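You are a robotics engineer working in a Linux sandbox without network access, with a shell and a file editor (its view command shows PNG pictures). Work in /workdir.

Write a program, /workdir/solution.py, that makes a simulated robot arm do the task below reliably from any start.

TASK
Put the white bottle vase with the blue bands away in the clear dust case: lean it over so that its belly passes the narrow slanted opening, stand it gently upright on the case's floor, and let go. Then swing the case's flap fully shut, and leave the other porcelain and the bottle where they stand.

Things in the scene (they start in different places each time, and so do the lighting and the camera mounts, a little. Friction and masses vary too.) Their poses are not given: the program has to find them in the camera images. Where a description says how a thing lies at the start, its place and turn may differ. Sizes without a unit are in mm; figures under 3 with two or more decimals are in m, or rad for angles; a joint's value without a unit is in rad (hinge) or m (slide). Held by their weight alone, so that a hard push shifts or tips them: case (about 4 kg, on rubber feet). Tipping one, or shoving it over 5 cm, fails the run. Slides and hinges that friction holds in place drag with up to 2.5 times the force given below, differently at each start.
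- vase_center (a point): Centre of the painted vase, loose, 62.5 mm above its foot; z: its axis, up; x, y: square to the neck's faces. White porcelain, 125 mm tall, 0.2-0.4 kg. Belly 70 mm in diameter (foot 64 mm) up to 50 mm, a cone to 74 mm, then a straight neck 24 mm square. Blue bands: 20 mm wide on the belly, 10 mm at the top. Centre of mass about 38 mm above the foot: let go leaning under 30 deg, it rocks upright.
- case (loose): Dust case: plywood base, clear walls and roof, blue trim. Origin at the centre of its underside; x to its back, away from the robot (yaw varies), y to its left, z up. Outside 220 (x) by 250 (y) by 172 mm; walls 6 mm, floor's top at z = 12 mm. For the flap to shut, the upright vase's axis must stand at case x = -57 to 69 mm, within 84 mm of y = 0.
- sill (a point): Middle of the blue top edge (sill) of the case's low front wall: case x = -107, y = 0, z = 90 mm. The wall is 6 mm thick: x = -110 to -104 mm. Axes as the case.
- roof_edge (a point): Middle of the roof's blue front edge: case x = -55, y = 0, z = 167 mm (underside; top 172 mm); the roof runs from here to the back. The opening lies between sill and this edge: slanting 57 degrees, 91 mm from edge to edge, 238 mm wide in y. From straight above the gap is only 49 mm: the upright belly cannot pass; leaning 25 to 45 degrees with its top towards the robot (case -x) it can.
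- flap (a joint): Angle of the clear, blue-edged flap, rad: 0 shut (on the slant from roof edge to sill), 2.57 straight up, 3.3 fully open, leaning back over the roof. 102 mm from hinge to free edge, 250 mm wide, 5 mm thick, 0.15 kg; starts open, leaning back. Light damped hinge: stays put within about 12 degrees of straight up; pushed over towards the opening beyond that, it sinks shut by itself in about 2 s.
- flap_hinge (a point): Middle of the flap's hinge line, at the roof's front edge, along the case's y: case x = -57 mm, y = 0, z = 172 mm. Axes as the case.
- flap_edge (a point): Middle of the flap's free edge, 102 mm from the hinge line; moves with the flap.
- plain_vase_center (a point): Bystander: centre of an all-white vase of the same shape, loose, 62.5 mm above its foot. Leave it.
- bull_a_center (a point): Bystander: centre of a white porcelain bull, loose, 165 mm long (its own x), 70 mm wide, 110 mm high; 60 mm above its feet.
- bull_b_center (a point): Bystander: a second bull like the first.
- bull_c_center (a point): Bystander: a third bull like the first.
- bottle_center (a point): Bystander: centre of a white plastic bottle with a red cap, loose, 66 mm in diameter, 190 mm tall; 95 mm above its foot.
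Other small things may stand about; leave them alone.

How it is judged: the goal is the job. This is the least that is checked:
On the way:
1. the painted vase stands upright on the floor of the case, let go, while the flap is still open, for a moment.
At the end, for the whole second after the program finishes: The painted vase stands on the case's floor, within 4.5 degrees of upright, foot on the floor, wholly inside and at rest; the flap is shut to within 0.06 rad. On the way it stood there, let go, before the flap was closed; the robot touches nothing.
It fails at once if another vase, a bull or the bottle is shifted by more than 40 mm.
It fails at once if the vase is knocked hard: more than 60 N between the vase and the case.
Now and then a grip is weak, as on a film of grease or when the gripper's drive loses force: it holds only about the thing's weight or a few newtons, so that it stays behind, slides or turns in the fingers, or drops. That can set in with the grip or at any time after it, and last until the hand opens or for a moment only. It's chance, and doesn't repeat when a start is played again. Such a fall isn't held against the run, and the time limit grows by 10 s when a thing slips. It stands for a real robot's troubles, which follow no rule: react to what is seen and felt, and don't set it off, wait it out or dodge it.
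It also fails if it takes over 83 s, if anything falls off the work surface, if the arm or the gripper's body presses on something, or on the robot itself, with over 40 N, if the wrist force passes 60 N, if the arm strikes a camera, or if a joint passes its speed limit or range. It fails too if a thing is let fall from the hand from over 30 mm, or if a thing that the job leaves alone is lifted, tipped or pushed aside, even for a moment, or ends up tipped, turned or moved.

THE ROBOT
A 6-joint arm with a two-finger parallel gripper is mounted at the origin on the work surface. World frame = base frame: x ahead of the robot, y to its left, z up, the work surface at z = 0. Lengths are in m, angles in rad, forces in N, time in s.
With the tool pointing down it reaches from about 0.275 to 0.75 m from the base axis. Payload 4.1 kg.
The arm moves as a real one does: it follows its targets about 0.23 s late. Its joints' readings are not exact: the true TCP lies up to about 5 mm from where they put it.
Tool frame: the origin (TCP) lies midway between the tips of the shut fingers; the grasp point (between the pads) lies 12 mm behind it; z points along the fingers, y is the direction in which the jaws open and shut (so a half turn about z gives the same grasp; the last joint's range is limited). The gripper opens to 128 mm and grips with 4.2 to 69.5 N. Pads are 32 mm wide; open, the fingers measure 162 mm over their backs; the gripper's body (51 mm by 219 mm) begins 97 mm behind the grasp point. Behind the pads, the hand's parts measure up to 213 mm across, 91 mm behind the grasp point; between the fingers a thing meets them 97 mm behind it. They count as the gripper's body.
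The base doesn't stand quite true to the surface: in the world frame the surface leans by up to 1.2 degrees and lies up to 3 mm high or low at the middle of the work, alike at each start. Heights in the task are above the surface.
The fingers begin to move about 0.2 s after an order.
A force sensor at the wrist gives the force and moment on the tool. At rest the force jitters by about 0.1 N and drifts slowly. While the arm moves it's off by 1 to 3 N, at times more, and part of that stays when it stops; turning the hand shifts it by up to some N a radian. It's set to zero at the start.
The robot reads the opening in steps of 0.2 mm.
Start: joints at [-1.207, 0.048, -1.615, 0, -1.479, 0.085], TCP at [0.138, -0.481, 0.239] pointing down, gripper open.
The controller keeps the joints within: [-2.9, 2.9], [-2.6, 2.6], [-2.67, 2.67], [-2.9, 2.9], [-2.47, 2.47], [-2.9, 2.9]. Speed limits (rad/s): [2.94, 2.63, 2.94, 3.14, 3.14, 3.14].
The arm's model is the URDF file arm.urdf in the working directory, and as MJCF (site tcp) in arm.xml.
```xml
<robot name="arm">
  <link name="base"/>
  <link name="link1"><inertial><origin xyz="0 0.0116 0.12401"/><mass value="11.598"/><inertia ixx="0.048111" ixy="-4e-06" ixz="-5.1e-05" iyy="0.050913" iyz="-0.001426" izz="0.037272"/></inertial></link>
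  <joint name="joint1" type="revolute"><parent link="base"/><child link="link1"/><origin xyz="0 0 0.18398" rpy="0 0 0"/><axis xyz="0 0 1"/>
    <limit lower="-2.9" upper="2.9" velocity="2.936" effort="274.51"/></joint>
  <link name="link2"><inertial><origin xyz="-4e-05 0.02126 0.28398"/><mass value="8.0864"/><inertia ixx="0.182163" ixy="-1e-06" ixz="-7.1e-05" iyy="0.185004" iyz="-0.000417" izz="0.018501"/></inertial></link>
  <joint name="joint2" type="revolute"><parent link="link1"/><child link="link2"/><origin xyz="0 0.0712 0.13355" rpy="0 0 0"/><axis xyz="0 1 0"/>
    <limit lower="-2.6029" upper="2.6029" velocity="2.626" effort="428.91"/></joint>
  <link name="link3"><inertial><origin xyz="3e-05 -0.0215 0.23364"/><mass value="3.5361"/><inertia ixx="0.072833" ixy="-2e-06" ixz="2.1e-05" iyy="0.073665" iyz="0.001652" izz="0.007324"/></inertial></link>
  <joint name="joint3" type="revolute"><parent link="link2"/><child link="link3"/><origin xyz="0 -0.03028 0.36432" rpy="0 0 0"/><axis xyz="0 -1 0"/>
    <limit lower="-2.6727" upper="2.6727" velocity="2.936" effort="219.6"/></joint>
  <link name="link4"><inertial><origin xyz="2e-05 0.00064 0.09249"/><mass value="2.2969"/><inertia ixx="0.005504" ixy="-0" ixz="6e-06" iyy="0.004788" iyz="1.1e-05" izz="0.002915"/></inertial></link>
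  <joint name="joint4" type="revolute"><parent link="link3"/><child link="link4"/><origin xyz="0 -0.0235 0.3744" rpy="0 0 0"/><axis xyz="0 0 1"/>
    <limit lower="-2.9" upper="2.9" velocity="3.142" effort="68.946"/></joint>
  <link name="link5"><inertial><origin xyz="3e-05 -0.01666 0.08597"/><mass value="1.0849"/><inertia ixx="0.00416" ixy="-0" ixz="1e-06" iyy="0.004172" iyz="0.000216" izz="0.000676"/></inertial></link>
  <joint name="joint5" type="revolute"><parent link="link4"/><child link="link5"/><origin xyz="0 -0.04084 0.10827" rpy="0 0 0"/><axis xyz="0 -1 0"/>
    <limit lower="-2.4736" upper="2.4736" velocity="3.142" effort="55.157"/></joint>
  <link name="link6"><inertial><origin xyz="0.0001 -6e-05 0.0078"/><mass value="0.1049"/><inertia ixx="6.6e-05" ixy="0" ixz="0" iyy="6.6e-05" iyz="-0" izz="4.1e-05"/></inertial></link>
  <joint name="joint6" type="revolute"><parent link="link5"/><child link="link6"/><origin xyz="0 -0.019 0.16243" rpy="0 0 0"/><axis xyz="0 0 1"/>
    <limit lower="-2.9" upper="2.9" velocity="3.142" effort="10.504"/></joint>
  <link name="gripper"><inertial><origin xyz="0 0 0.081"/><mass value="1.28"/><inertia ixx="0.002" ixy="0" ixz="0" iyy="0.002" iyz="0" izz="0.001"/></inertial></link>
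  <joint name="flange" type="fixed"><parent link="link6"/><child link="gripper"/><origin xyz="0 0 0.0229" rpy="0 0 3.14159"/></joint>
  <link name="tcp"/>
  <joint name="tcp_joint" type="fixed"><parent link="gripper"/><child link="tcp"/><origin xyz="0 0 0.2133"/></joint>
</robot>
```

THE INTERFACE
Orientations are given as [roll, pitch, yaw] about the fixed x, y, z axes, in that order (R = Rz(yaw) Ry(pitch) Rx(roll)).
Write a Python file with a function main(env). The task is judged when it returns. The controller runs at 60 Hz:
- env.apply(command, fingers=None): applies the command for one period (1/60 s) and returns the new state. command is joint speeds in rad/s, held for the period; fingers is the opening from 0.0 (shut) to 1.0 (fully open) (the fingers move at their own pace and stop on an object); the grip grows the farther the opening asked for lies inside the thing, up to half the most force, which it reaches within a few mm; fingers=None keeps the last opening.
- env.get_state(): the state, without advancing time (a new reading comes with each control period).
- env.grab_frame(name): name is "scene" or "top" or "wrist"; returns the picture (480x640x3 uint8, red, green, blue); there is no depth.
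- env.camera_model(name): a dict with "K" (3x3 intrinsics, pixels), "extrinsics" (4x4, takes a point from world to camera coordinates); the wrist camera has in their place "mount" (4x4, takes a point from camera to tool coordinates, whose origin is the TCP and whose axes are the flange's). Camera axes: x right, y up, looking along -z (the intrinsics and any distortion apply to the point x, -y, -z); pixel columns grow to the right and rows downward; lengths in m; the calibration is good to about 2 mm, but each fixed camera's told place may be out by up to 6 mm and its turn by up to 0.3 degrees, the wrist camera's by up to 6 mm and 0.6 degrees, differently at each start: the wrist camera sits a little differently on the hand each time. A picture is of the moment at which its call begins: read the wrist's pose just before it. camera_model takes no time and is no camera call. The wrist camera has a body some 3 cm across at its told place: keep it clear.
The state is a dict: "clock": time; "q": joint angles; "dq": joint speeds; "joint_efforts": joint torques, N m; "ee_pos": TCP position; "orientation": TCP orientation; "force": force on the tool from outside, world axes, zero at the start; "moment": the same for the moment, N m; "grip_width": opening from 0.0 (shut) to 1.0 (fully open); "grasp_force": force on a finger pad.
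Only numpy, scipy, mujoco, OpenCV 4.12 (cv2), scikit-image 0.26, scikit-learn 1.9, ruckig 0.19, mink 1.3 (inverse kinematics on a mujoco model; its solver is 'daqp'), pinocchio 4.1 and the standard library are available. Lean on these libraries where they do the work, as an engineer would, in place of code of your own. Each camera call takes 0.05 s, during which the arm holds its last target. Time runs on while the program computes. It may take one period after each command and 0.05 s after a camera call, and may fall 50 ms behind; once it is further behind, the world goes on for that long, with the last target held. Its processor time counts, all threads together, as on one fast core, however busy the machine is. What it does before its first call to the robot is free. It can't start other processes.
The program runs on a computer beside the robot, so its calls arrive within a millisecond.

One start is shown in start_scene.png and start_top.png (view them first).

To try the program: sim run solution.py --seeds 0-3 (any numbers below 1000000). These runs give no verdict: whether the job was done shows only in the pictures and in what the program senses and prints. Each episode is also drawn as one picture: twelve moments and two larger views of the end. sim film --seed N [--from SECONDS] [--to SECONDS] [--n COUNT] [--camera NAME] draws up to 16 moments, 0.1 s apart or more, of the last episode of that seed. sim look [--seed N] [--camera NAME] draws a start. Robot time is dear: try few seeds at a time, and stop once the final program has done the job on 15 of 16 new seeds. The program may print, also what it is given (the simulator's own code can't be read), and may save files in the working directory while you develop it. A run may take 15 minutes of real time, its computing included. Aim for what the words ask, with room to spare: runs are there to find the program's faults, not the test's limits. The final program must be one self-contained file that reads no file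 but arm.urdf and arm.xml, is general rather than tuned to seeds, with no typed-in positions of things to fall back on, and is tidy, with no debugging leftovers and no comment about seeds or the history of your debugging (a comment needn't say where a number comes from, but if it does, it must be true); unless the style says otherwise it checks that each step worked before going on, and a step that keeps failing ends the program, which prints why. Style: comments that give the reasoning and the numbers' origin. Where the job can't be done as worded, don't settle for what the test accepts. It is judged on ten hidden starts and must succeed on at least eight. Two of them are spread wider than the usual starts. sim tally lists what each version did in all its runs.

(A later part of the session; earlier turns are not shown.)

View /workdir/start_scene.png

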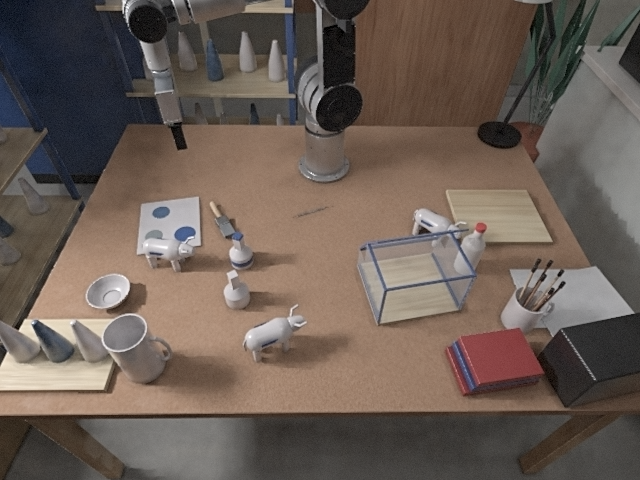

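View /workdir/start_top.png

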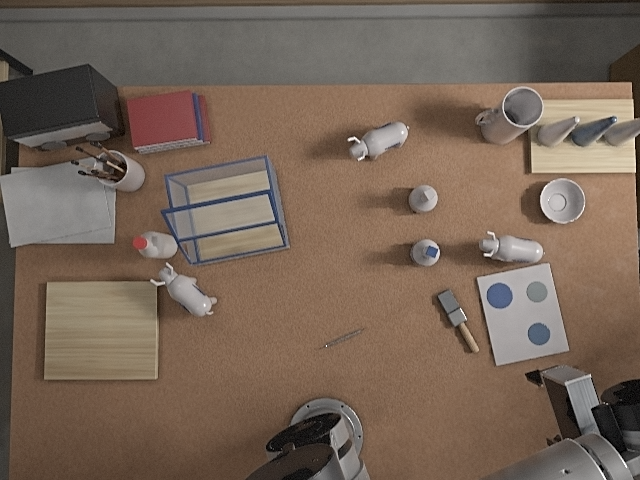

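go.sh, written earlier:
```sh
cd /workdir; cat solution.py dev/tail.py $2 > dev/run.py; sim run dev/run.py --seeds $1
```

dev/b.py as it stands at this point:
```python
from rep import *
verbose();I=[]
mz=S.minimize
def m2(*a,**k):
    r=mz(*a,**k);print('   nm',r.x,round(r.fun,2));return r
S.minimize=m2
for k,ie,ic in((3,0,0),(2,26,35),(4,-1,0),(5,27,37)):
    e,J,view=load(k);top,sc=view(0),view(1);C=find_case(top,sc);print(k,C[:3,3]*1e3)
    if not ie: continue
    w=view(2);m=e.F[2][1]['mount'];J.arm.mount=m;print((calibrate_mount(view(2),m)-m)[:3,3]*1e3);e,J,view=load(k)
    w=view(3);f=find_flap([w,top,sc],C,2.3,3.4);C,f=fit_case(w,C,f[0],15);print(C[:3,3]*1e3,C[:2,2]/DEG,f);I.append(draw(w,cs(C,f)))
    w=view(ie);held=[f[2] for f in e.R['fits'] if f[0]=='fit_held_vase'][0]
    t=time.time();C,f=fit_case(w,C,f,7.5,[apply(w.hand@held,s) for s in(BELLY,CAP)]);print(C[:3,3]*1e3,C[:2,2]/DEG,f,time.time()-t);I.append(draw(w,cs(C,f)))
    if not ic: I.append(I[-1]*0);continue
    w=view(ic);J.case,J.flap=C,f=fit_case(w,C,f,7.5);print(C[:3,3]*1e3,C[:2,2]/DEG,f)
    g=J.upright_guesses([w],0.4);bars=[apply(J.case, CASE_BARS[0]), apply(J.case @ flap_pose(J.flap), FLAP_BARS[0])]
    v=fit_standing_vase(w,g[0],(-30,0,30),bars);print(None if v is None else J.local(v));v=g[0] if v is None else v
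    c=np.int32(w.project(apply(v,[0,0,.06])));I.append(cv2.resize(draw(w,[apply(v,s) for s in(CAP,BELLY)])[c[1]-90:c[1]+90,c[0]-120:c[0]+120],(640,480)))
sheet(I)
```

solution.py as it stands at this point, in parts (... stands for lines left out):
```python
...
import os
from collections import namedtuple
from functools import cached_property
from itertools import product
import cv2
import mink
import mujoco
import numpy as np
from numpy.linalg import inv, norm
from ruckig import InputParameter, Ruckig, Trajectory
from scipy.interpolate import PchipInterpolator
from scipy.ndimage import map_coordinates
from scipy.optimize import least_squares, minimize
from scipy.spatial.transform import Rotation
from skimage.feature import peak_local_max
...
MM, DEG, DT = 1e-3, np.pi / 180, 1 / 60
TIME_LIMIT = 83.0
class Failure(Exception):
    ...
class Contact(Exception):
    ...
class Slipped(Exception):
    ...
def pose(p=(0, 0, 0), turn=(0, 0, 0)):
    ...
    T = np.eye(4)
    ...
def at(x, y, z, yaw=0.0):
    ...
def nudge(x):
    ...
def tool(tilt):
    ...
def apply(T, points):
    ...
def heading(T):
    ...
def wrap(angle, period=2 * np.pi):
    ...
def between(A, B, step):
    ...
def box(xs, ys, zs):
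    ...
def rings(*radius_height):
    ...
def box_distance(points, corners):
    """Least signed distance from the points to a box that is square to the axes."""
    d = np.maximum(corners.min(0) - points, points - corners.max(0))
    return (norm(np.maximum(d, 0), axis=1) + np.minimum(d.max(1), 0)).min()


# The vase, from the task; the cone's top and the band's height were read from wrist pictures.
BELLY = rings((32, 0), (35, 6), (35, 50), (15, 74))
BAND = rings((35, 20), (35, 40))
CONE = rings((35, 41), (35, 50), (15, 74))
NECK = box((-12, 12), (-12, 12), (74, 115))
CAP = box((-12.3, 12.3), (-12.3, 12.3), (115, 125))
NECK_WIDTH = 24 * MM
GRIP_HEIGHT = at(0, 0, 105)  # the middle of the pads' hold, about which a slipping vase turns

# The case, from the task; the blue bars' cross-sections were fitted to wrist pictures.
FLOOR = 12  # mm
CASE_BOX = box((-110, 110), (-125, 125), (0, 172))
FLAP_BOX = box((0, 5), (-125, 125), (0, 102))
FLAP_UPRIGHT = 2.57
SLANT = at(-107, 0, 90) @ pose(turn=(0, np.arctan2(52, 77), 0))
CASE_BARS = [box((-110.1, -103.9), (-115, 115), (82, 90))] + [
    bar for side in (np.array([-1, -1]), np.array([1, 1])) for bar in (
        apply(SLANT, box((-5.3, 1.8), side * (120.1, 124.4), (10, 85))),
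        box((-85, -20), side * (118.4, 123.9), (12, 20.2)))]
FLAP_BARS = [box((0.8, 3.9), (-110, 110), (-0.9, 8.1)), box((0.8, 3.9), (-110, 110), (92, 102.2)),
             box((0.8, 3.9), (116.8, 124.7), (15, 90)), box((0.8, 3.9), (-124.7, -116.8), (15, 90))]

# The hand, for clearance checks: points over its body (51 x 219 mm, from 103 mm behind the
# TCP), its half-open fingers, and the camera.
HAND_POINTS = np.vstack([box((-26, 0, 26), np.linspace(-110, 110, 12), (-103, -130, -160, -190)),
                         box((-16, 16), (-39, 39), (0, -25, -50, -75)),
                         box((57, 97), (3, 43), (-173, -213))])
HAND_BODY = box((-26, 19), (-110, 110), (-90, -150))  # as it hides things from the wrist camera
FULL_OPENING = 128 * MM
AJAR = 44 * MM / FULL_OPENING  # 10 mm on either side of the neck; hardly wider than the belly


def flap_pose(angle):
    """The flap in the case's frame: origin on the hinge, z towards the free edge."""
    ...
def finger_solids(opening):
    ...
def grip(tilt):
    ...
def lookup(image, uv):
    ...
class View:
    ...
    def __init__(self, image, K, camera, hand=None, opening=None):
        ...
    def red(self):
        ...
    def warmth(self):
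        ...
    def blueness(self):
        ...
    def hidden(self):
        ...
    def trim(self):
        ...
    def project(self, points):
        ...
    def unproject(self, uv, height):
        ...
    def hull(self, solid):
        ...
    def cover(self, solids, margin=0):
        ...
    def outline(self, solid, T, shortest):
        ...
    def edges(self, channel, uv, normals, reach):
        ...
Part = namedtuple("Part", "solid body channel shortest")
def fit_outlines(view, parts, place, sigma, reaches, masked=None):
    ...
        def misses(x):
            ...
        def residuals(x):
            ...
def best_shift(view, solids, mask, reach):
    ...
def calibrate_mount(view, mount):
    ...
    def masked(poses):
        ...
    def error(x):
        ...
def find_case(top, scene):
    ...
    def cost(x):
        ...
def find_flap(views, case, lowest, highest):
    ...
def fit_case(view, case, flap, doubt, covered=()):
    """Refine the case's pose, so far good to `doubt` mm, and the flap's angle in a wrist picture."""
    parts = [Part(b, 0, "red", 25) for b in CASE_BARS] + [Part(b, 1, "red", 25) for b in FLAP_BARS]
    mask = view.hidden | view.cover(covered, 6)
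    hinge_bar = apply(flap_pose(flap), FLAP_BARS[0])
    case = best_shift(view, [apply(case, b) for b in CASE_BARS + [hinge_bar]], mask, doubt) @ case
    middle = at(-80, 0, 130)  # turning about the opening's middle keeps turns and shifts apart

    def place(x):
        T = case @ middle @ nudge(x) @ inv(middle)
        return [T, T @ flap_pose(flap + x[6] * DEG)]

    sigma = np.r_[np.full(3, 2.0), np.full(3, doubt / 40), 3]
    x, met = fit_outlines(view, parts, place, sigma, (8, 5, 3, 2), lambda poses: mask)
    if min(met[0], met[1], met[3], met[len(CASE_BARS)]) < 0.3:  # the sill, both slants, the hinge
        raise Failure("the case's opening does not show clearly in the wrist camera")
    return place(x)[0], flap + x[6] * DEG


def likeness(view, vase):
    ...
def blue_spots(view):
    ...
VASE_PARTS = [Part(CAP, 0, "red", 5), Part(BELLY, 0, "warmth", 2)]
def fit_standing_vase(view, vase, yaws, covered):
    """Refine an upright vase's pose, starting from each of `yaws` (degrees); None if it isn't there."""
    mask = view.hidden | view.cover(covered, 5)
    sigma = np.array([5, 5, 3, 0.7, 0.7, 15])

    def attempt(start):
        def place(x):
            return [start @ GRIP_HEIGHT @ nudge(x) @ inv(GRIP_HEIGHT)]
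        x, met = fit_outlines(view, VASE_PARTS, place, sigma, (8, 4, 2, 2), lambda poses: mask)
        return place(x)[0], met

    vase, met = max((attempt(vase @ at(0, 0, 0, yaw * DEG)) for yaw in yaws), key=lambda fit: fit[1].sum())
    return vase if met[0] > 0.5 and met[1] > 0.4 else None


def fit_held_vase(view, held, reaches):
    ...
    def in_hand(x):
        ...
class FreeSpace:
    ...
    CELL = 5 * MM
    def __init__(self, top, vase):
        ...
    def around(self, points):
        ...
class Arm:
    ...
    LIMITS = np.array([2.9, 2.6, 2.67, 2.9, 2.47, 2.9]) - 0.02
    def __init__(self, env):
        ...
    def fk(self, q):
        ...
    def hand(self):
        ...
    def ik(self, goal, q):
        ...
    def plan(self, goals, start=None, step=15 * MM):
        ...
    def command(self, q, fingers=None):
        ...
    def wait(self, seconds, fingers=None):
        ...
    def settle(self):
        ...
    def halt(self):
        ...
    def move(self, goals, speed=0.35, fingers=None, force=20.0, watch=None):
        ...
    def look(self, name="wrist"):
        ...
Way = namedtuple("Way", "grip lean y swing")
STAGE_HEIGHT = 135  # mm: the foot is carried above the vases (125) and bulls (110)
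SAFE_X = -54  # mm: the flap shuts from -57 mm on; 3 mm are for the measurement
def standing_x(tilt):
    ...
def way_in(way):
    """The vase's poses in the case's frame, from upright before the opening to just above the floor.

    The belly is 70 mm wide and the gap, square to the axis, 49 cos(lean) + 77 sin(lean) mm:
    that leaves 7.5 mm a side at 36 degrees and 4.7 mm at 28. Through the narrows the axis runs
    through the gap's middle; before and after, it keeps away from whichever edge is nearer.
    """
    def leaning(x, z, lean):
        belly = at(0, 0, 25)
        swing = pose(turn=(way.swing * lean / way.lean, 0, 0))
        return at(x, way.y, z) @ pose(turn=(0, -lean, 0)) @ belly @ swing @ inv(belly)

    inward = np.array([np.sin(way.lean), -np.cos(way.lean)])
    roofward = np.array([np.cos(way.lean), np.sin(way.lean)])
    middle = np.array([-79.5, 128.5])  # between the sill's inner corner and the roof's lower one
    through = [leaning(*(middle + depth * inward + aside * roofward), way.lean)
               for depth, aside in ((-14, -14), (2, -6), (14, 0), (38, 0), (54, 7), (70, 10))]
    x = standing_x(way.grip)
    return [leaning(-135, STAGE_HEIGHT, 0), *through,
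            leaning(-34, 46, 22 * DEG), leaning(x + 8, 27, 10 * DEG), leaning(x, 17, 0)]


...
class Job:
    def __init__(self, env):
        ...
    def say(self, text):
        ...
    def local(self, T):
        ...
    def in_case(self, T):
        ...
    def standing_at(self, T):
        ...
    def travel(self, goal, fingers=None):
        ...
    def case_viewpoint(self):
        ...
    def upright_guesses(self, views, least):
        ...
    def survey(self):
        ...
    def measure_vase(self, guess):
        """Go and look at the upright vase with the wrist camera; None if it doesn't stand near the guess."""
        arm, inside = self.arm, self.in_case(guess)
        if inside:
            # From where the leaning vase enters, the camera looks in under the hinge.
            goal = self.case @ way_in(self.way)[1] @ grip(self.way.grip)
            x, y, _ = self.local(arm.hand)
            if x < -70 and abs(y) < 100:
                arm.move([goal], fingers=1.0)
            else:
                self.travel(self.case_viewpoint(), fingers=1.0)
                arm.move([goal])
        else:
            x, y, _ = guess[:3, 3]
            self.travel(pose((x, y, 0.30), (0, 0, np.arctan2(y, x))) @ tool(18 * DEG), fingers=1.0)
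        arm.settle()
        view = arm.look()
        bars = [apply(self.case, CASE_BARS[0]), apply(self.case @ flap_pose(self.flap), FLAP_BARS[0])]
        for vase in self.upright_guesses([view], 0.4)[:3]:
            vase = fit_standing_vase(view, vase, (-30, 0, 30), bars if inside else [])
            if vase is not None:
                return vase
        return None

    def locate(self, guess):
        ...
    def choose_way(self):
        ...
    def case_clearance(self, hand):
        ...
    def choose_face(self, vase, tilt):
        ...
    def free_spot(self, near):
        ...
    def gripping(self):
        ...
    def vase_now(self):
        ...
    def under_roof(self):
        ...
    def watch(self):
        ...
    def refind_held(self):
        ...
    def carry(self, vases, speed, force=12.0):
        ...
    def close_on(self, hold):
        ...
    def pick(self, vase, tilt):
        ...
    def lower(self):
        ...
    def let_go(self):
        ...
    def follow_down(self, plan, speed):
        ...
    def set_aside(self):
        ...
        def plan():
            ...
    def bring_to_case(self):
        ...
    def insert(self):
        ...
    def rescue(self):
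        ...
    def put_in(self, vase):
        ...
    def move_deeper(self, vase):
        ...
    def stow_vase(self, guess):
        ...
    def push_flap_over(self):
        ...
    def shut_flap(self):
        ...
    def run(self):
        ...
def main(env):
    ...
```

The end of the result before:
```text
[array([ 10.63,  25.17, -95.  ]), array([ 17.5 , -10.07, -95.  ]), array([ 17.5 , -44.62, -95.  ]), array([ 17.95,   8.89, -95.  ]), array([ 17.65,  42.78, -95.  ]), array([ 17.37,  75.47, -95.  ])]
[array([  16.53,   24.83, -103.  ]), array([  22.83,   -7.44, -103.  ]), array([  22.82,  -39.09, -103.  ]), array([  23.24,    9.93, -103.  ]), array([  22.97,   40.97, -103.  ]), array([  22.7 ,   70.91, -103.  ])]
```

```bash
cd /workdir; sed -i 's/HAND_BODY = box((-26, 19), (-110, 110), (-90, -150))/HAND_BODY = box((-26, 17.5), (-110, 110), (-95, -150))/; s/((-14, -14), (2, -6), (14, 0)/((-14, -19), (2, -6), (14, 0)/' solution.py; python dev/b.py | tail -24
```

View /workdir/pics/z.png

```text
   nm [563.84 283.18  -0.18] -0.55
4 [563.84 283.18   0.  ]
  fit [-0.54 -1.59 -0.52  0.43 -0.15 -0.16] [1.   1.   1.   0.96 1.   1.  ]
[-1.22  3.54 -0.85]
  fit [-0.05 -0.66 -0.81  0.35 -0.53 -0.29 -0.81] [1.   1.   0.88 0.85 0.94 1.   1.   0.65 0.83]
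[569.26 281.96   0.89] [-0.58 -0.25] 2.905910095984857
  fit [-2.16  0.12  1.76 -0.09 -0.28  0.16  1.18] [1.   1.   0.77 1.   0.   0.47 0.98 0.58 0.97]
[568.28 280.78  -1.72] [-0.84 -0.1 ] 2.92655135012435 0.03678703308105469
   nm [589.6   45.89   0.01] -0.5
   nm [589.62  45.89   0.01] -0.5
   nm [589.45  45.81   0.01] -0.5
5 [589.62  45.89   0.  ]
  fit [-0.18 -0.09  2.62  0.   -0.12 -0.26] [1.   1.   1.   1.   0.93 0.33]
[3.8  1.66 3.68]
  fit [-0.14 -1.63  2.12 -0.03 -0.84 -0.28 -4.03] [0.97 0.61 0.06 1.   1.   0.95 1.   0.67 0.93]
[597.23  45.32   4.62] [-0.84  0.03] 3.2797198462216106
  fit [-0.8   0.65  1.15 -0.49 -0.   -0.19  0.69] [1.   0.68 0.05 1.   0.   0.75 0.98 0.79 0.65]
[596.65  39.09   2.93] [-0.84  0.52] 3.2918108445589116 0.034915924072265625
  fit [-2.77 -1.65  2.73 -0.13  0.01 -0.08  0.25] [0.93 0.54 0.   1.   0.83 0.78 1.   0.79 0.65]
[596.25  38.44   3.12] [-0.83  0.65] 3.2961819260729373
  fit [ 1.91  3.5  -2.54 -0.55  0.39 28.04] [0.94 0.35]
  fit [ 2.37  1.51 -1.63 -0.33  0.77  1.32] [0.94 0.33]
  fit [  3.44   0.12  -2.    -0.     0.71 -26.38] [0.88 0.4 ]
None
```

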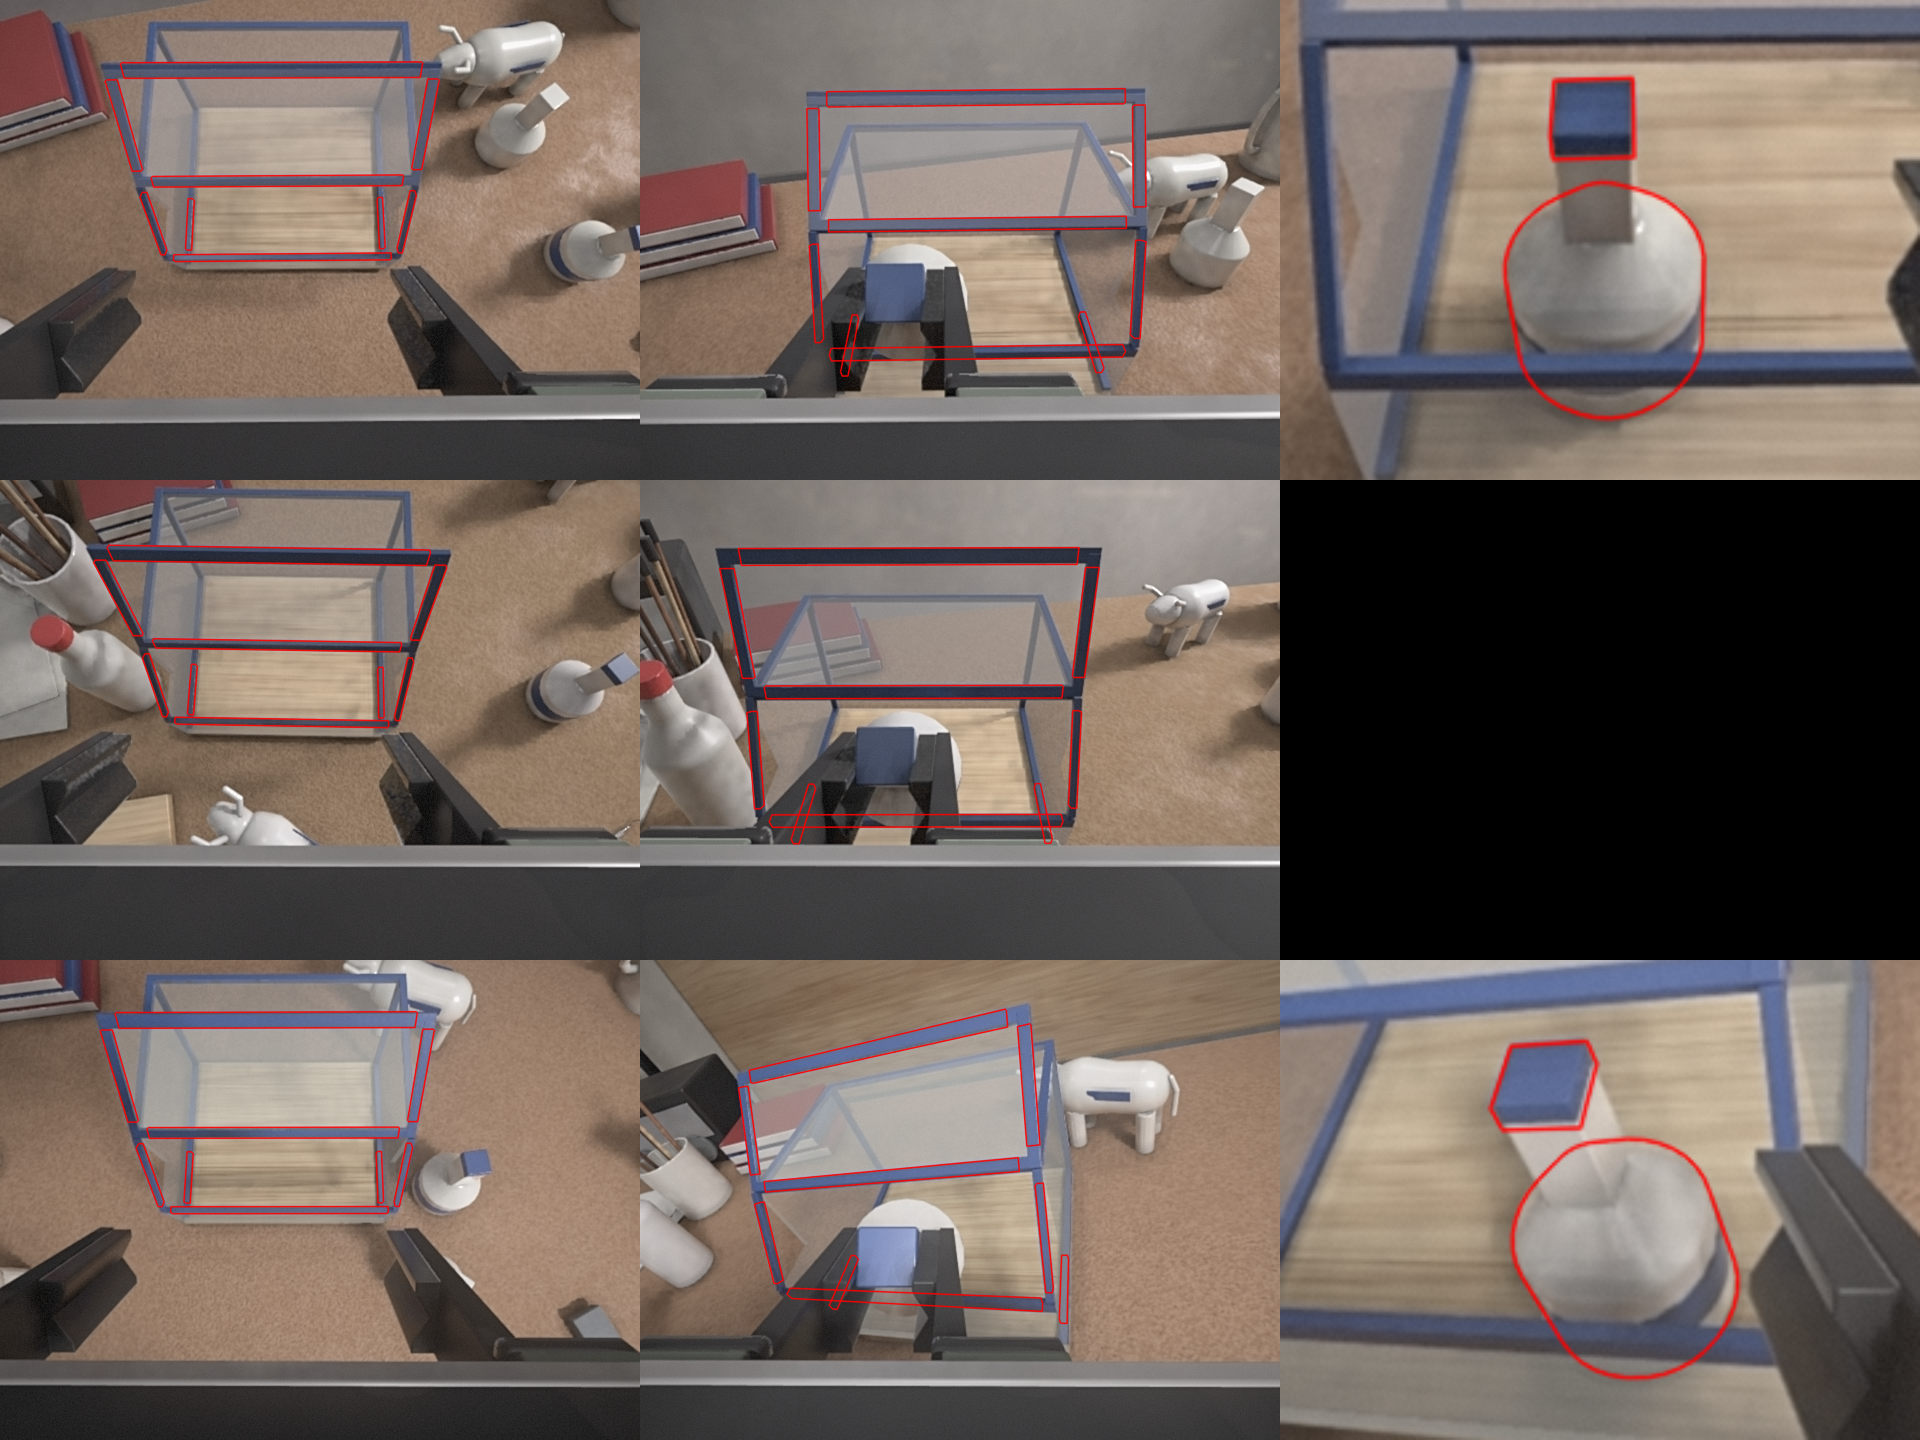

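```bash
cd /workdir; python - <<'E'
s=open('solution.py').read()
s=s.replace("if min(met[0], met[1], met[3], met[len(CASE_BARS)]) < 0.3:  # the sill, both slants, the hinge","if min(met[0], (met[1] + met[3]) / 2, met[len(CASE_BARS)]) < 0.3:  # the sill, the slants, the hinge")
s=s.replace('''        bars = [apply(self.case, CASE_BARS[0]), apply(self.case @ flap_pose(self.flap), FLAP_BARS[0])]
        for vase in self.upright_guesses([view], 0.4)[:3]:
            vase = fit_standing_vase(view, vase, (-30, 0, 30), bars if inside else [])
''','''        covered = []
        if inside:
            self.case, self.flap = fit_case(view, self.case, self.flap, 7.5)
            covered = [apply(self.case, FRONT_WALL), apply(self.case @ flap_pose(self.flap), FLAP_BARS[0])]
        for vase in self.upright_guesses([view], 0.4)[:3]:
            vase = fit_standing_vase(view, vase, (-30, 0, 30), covered)
''')
s=s.replace("FLAP_BOX =","FRONT_WALL = box((-110, -104), (-125, 125), (0, 90))\nFLAP_BOX =")
s=s.replace("return vase if met[0] > 0.5 and met[1] > 0.4 else None","return vase if met[0] > 0.5 and met[1] > 0.3 else None  # the neck may hide part of the belly")
open('solution.py','w').write(s)
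E
sed -i 's/bars=\[apply(J.case, CASE_BARS\[0\])/bars=[apply(J.case, FRONT_WALL)/' dev/b.py; python dev/b.py | tail -4; bash dev/go.sh 28,6; for k in 6 7; do python dev/show.py $k -q  -5 -4 -3 -2 -1 3; cp pics/z.png pics/z$k.png; done; python -c "
import cv2,numpy as np;cv2.imwrite('/workdir/pics/z.png',np.vstack([cv2.imread(f'/workdir/pics/z{k}.png') for k in (6,7)]))"
```

View /workdir/pics/z.png

```text
  fit [ 1.81  3.37 -2.45 -0.57  0.55 29.81] [1.   0.46]
  fit [ 2.36  1.5  -1.62 -0.33  0.77  1.27] [0.94 0.43]
  fit [  2.71   0.19  -1.63  -0.12   0.84 -28.31] [0.94 0.52]
[-48.48 -47.13   9.56]
seed 28: ran (45.99 s, 0.39 s of it while the program computed)
  peaks (forces smoothed over 0.04 s; joint_speed as a share of its limit): {'wrist_N': 10.38, 'joint_speed': 0.51}
  printed:
      3.7 s  [0.569 0.282 0.001] -0.18 2.91 [0.45 0.63 0.   0.  ]
     10.5 s  the vase slipped
     13.8 s  the vase was lowered without a push being felt
     37.2 s  the vase stands in the case at x = -48, y = -0 mm
     44.6 s  done
    rec 7
seed 6: ran (36.79 s, 0.46 s of it while the program computed)
  peaks (forces smoothed over 0.04 s; joint_speed as a share of its limit): {'wrist_N': 7.95, 'joint_speed': 0.57}
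  printed:
      3.3 s  [0.561 0.212 0.001] 0.02 3.27 [ 0.45  0.63 45.   -0.21]
     27.0 s  the vase stands in the case at x = -47, y = 45 mm
     35.3 s  done
    rec 6
seed 6 drawn, picture: /workdir/pics/film_18_6.png
seed 28 drawn, picture: /workdir/pics/film_18_28.png
2 run
1 0.1 find_case  None 106ms
2 3.3 calibrate_mount [ 0.78 -1.63  4.94] [1.   0.94 1.   1.   1.   1.  ] 20ms
3 3.3 find_flap [3.27 0.55]  14ms
3 3.3 fit_case [561.42 211.69   1.16] up[-0.46 -0.13] yaw 1.2 flap 3.27 [0.98 1.   0.5  1.   1.   0.98 0.92 0.73 0.93] 76ms
4 5.8 fit_standing_vase [ 608.45 -178.95    3.18] up[-1.13  0.64] incase [  38.65 -391.56    2.54] [1. 1.] 80ms
5 8.2 fit_standing_vase [ 607.73 -181.04    2.76] up[-1.16  0.97] incase [  37.88 -393.63    2.14] [1. 1.] 29ms
28 18.0 fit_case [559.56 211.08  -2.58] up[-0.55 -0.07] yaw 1.3 flap 3.29 [0.81 1.   0.39 0.96 0.   0.85 0.63 0.94 1.  ] 32ms
36 27.0 fit_case [559.56 211.41  -2.28] up[-0.64 -0.18] yaw 1.4 flap 3.30 [0.96 1.   0.   0.97 0.67 0.85 0.65 0.86 0.97] 51ms
36 27.0 fit_standing_vase [510.91 255.52   7.  ] up[ 0.06 -0.2 ] incase [-47.49  45.27   9.69] [0.76 0.71] 60ms
frames 41
1 0.1 find_case  None 86ms
2 3.6 calibrate_mount [-1.26  3.58 -0.93] [1.   1.   1.   0.96 0.92 1.  ] 36ms
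3 3.7 find_flap [2.92 0.65]  12ms
3 3.7 fit_case [569.15 282.05   0.71] up[-0.55 -0.25] yaw -10.6 flap 2.91 [1.   1.   1.   1.   0.94 1.   1.   0.62 0.67] 92ms
4 5.7 fit_standing_vase [460.3  -54.86  -0.04] up[-1.32  0.6 ] incase [ -45.26 -351.15    1.78] [1. 1.] 84ms
5 7.8 fit_standing_vase [459.48 -56.78  -0.1 ] up[-1.29  0.78] incase [ -45.71 -353.19    1.74] [1. 1.] 11ms
12 17.3 fit_standing_vase [455.38 -59.44   0.22] up[-1.41  0.62] incase [ -49.25 -356.55    2.1 ] [1. 1.] 40ms
13 19.3 fit_standing_vase [454.34 -61.39   0.3 ] up[-1.25  0.73] incase [ -49.92 -358.67    2.21] [1. 1.] 19ms
34 28.4 fit_case [567.75 280.76  -1.86] up[-0.74 -0.1 ] yaw -10.5 flap 2.93 [1.   1.   0.73 0.93 0.   0.48 0.92 0.64 0.97] 32ms
42 37.2 fit_case [568.33 280.81  -1.56] up[-0.97 -0.1 ] yaw -10.5 flap 2.93 [0.96 1.   0.   1.   0.73 0.48 0.98 0.58 1.  ] 36ms
42 37.2 fit_standing_vase [520.55 289.56   7.89] up[-0.14 -0.08] incase [-48.4   -0.06  10.24] [0.71 0.71] 44ms
frames 47
```

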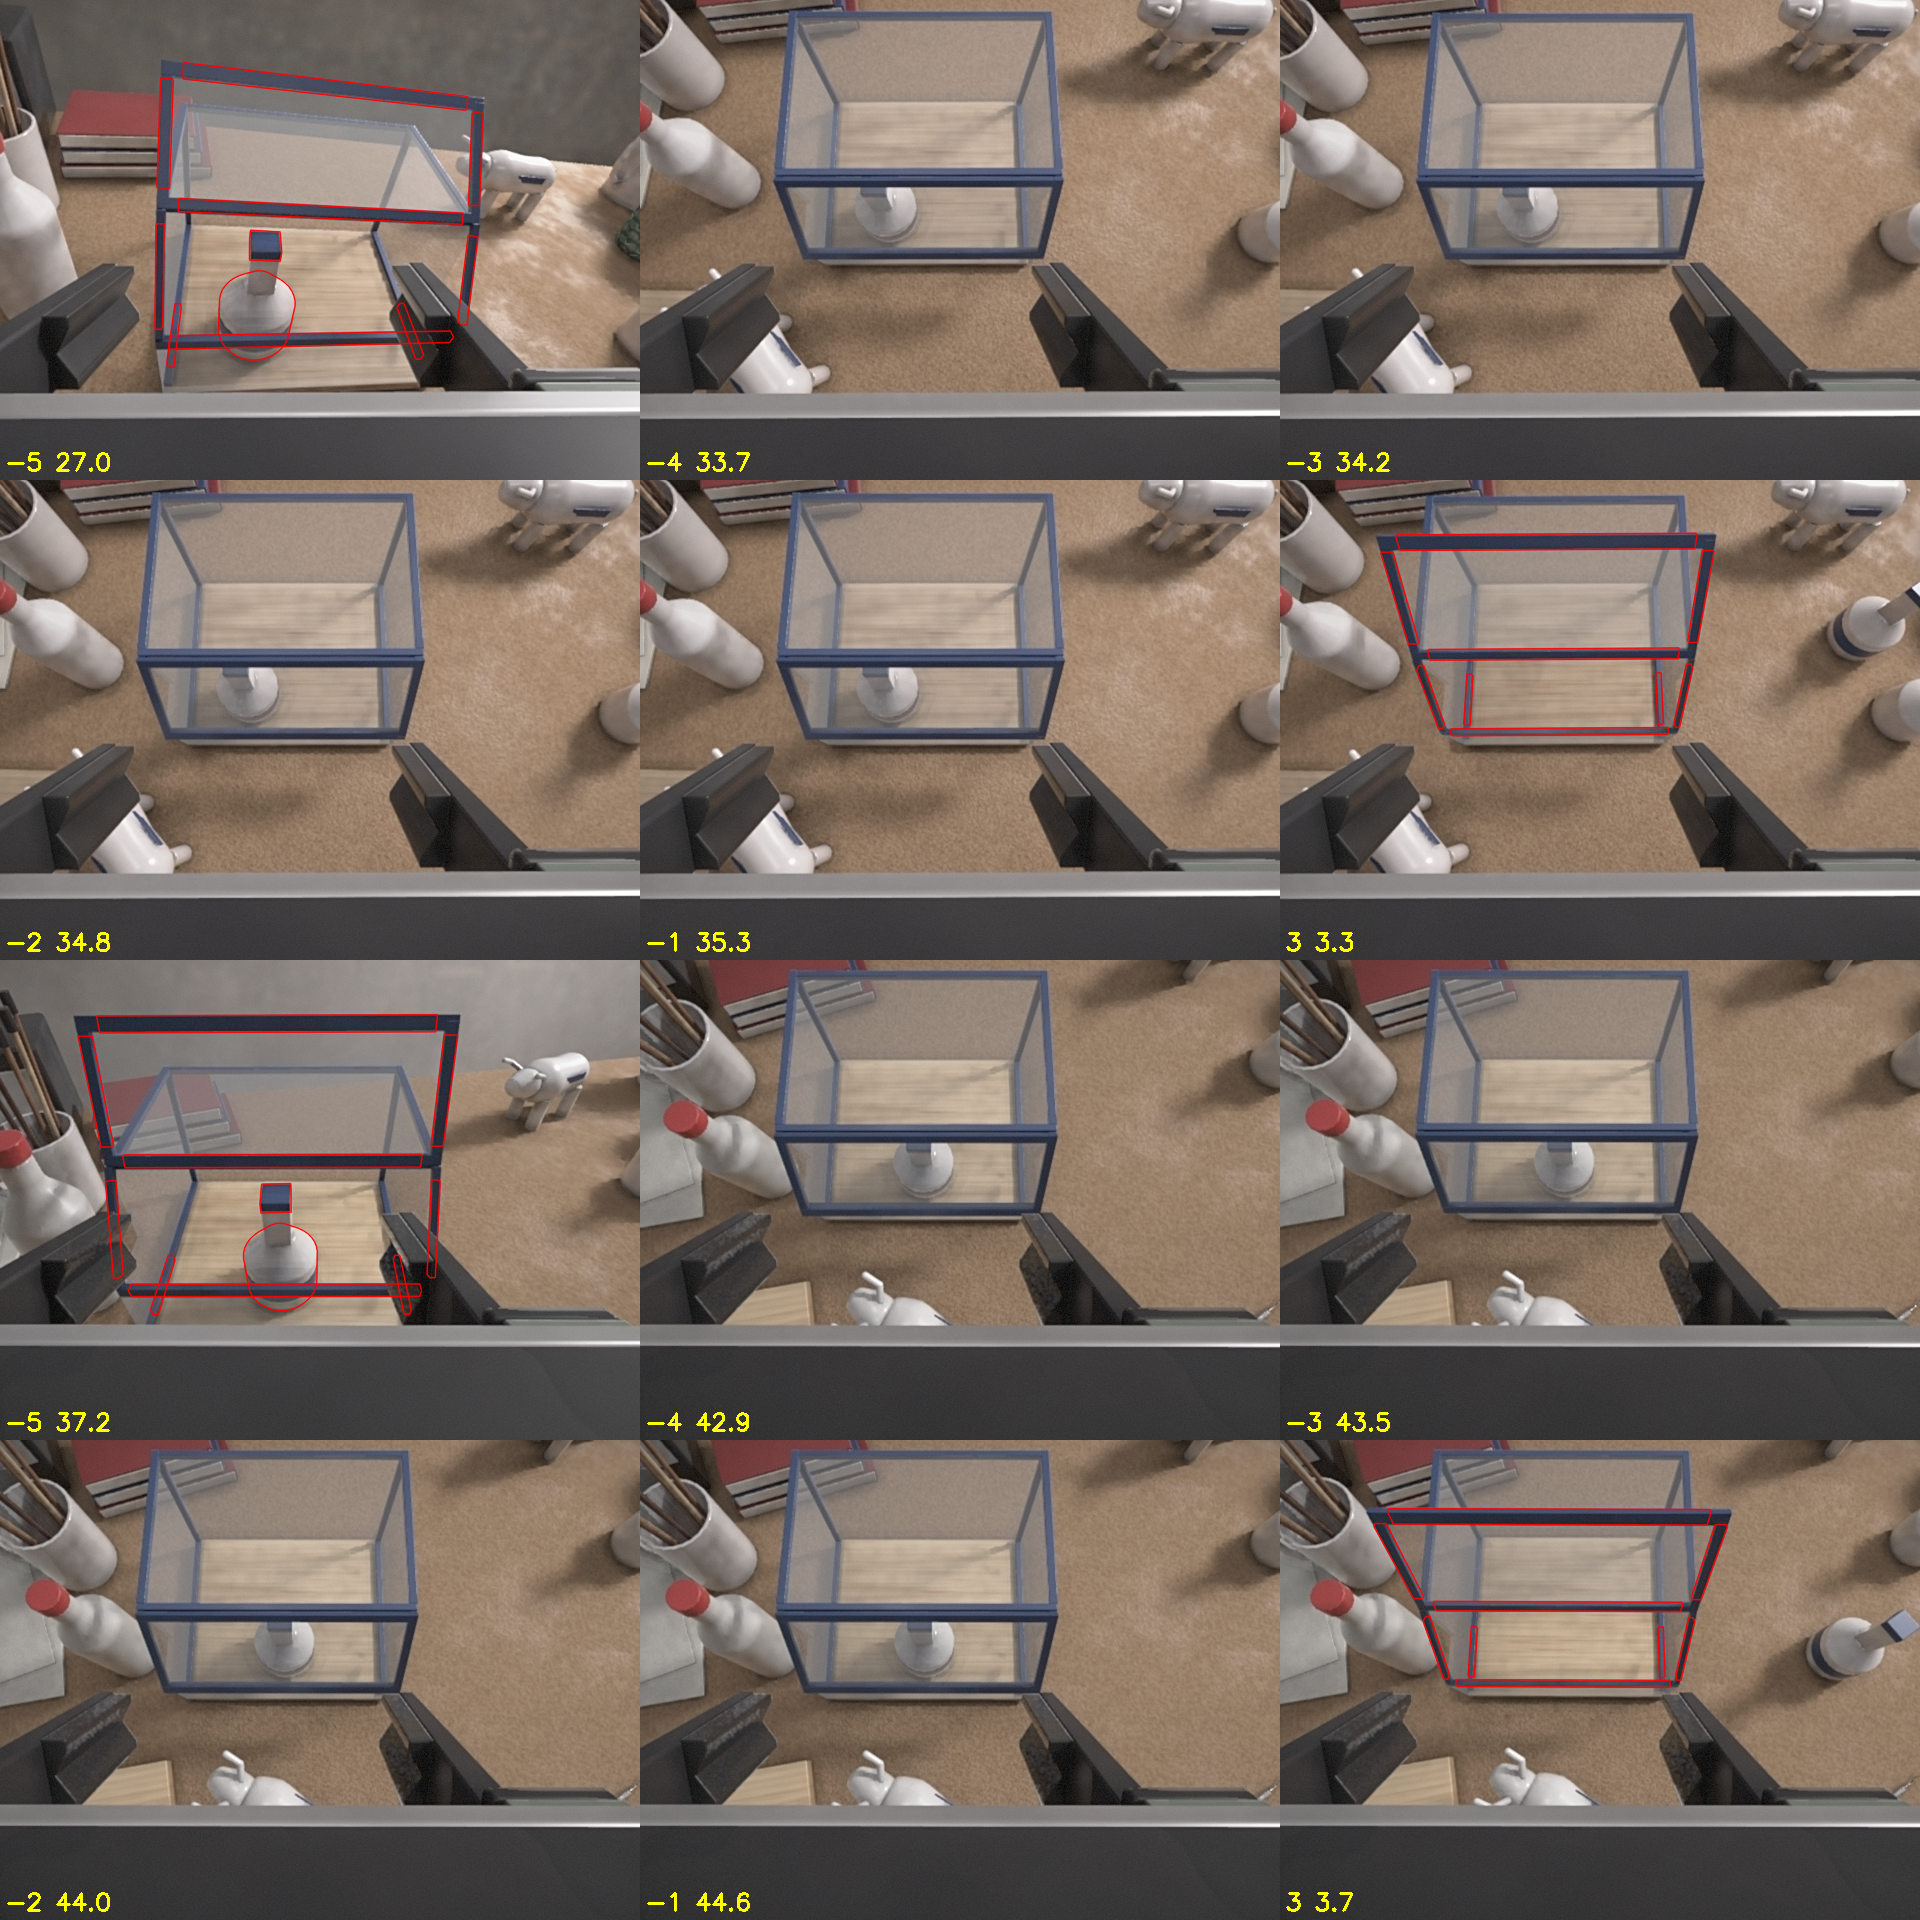

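```bash
cd /workdir; python dev/show.py 7 6 7 8 9 10 11 | sed -n 6,16p; sim film --seed 6 --from 15 --to 33 --n 16; python - <<'E'
import pickle,numpy as np
np.set_printoptions(suppress=True,precision=2,linewidth=170)
for s in pickle.load(open('/workdir/data/r_7.pkl','rb'))['log'][::8]:
  if 9<s['clock']<14.5:print(round(s['clock'],2),s['ee_pos']*1e3,s['force'],round(s['grip_width']*128,1),round(s['grasp_force'],1))
E
```

```text
5 7.8 fit_standing_vase [459.48 -56.78  -0.1 ] up[-1.29  0.78] incase [ -45.71 -353.19    1.74] [1. 1.] 11ms
6 9.9 fit_held_vase tcp [ 0.65 -0.06 85.92] tilt 26.2 foot [ -45.93 -353.63    1.57] w 23.8 g 35 F [-1.68  1.56  4.8 ] [1. 1.] 13ms
7 10.2 fit_held_vase tcp [ 0.54 -0.04 85.78] tilt 26.2 foot [ -46.02 -353.48    1.44] w 23.8 g 35 F [-0.06  0.11  3.6 ] [1.   0.94] 5ms
8 10.5 fit_held_vase  [0.08 0.4 ] 6ms
9 10.8 fit_held_vase  [0.19 1.  ] 9ms
9 10.8 fit_held_vase  [0.08 1.  ] 12ms
9 10.8 fit_held_vase tcp [  6.19   0.01 106.68] tilt 24.6 foot [ -47.52 -355.86   -7.8 ] w 23.8 g 35 F [ 0.11 -0.28 -2.  ] [0.55 0.83] 12ms
10 11.2 fit_held_vase tcp [  6.67   0.08 101.43] tilt 25.2 foot [ -51.07 -356.3    -1.73] w 23.8 g 35 F [-0.22 -0.02 -4.03] [1. 1.] 12ms
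11 11.2 fit_held_vase tcp [  7.53   0.06 102.11] tilt 25.1 foot [ -52.07 -356.61   -0.78] w 23.8 g 35 F [-0.73  0.63 -4.2 ] [1. 1.] 20ms
12 17.3 fit_standing_vase [455.38 -59.44   0.22] up[-1.41  0.62] incase [ -49.25 -356.55    2.1 ] [1. 1.] 40ms
13 19.3 fit_standing_vase [454.34 -61.39   0.3 ] up[-1.25  0.73] incase [ -49.92 -358.67    2.21] [1. 1.] 19ms
picture: /workdir/pics/part_0_6.png
9.11 [456.53 -55.16  86.25] [-0.14  0.54 -0.1 ] 43.9 0.0
9.24 [457.86 -55.68  86.1 ] [-0.25 -0.54  0.  ] 43.9 0.0
9.38 [458.27 -55.81  86.15] [-0.27  0.16  0.33] 43.9 0.0
9.51 [458.09 -55.78  85.85] [-0.47  0.04  0.18] 43.9 0.0
9.64 [457.99 -55.76  85.7 ] [-0.1   0.22 -0.03] 24.5 0.0
9.78 [458.07 -55.75  85.67] [-3.26 -0.05  9.82] 23.8 34.7
9.96 [457.98 -55.67  85.52] [-1.06  0.7   3.84] 23.8 34.7
10.09 [457.91 -55.66  85.37] [-0.7   0.32  3.89] 23.8 34.7
10.28 [456.98 -55.35  85.46] [ 0.47  0.19 -4.04] 23.8 34.8
10.41 [456.33 -55.27  87.89] [-0.72  0.28 -4.78] 23.8 34.8
10.59 [457.81 -55.96  94.73] [-0.78  0.62 -3.57] 23.8 34.8
10.72 [458.21 -56.17  97.14] [-0.17  0.05 -3.41] 23.8 34.8
10.91 [457.87 -55.97  97.15] [ 0.24 -0.32 -2.44] 23.8 34.7
11.04 [457.66 -55.77  97.13] [-0.11 -0.15 -2.9 ] 23.8 34.7
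11.28 [458.68 -55.75 103.17] [ 0.32  0.33 -4.83] 23.8 34.7
11.41 [463.16 -57.04 108.95] [ 0.68 -0.05 -2.32] 23.8 34.8
11.54 [462.86 -56.57 108.36] [ 0.02 -0.23  4.8 ] 23.8 34.8
11.68 [462.73 -56.39 106.87] [ 0.12 -1.7   4.47] 23.8 34.8
11.81 [462.62 -56.4  105.92] [ 0.33 -2.13  4.32] 23.8 34.8
11.94 [462.64 -56.3  105.69] [ 0.01 -2.13  4.2 ] 23.8 34.8
12.07 [462.7  -56.23 105.68] [-0.11 -2.47  3.76] 23.8 34.8
12.21 [462.77 -56.18 105.46] [-0.16 -2.54  4.29] 23.8 34.8
12.34 [462.73 -56.14 104.74] [ 0.04 -2.62  4.27] 23.8 34.8
12.47 [462.66 -56.12 103.77] [ 0.49 -2.84  4.35] 23.8 34.8
12.61 [462.65 -56.12 102.83] [ 0.52 -2.93  3.85] 23.8 34.8
12.74 [462.66 -56.12 101.92] [ 0.37 -2.76  4.  ] 23.8 34.8
12.88 [462.67 -56.11 101.01] [ 0.01 -2.81  3.63] 23.8 34.8
13.01 [462.66 -56.06 100.08] [ 0.14 -2.56  3.84] 23.8 34.8
13.14 [462.64 -56.07  99.12] [ 0.8  -2.5   3.94] 23.8 34.8
13.28 [462.64 -56.08  98.19] [ 0.48 -3.    4.18] 23.8 34.8
13.41 [462.62 -56.05  97.26] [ 0.4  -2.58  4.26] 23.8 34.8
13.54 [462.61 -56.08  96.32] [ 0.35 -2.91  4.03] 23.8 34.8
13.68 [462.59 -56.09  95.44] [ 0.01 -2.66  3.95] 23.8 34.8
13.81 [462.56 -56.09  94.81] [ 0.51 -2.94  4.46] 23.8 34.8
13.94 [462.57 -56.06  94.58] [ 0.48 -2.64  3.98] 23.8 34.8
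14.07 [462.18 -55.61  94.15] [-0.61  0.37 -0.08] 33.7 0.0
14.21 [461.89 -55.54  93.81] [0.11 0.36 0.24] 43.4 0.0
14.34 [461.89 -55.54  93.8 ] [-0.    0.35  0.27] 43.9 0.0
14.47 [461.93 -55.55  93.85] [0.1  0.06 0.08] 43.9 0.0
```

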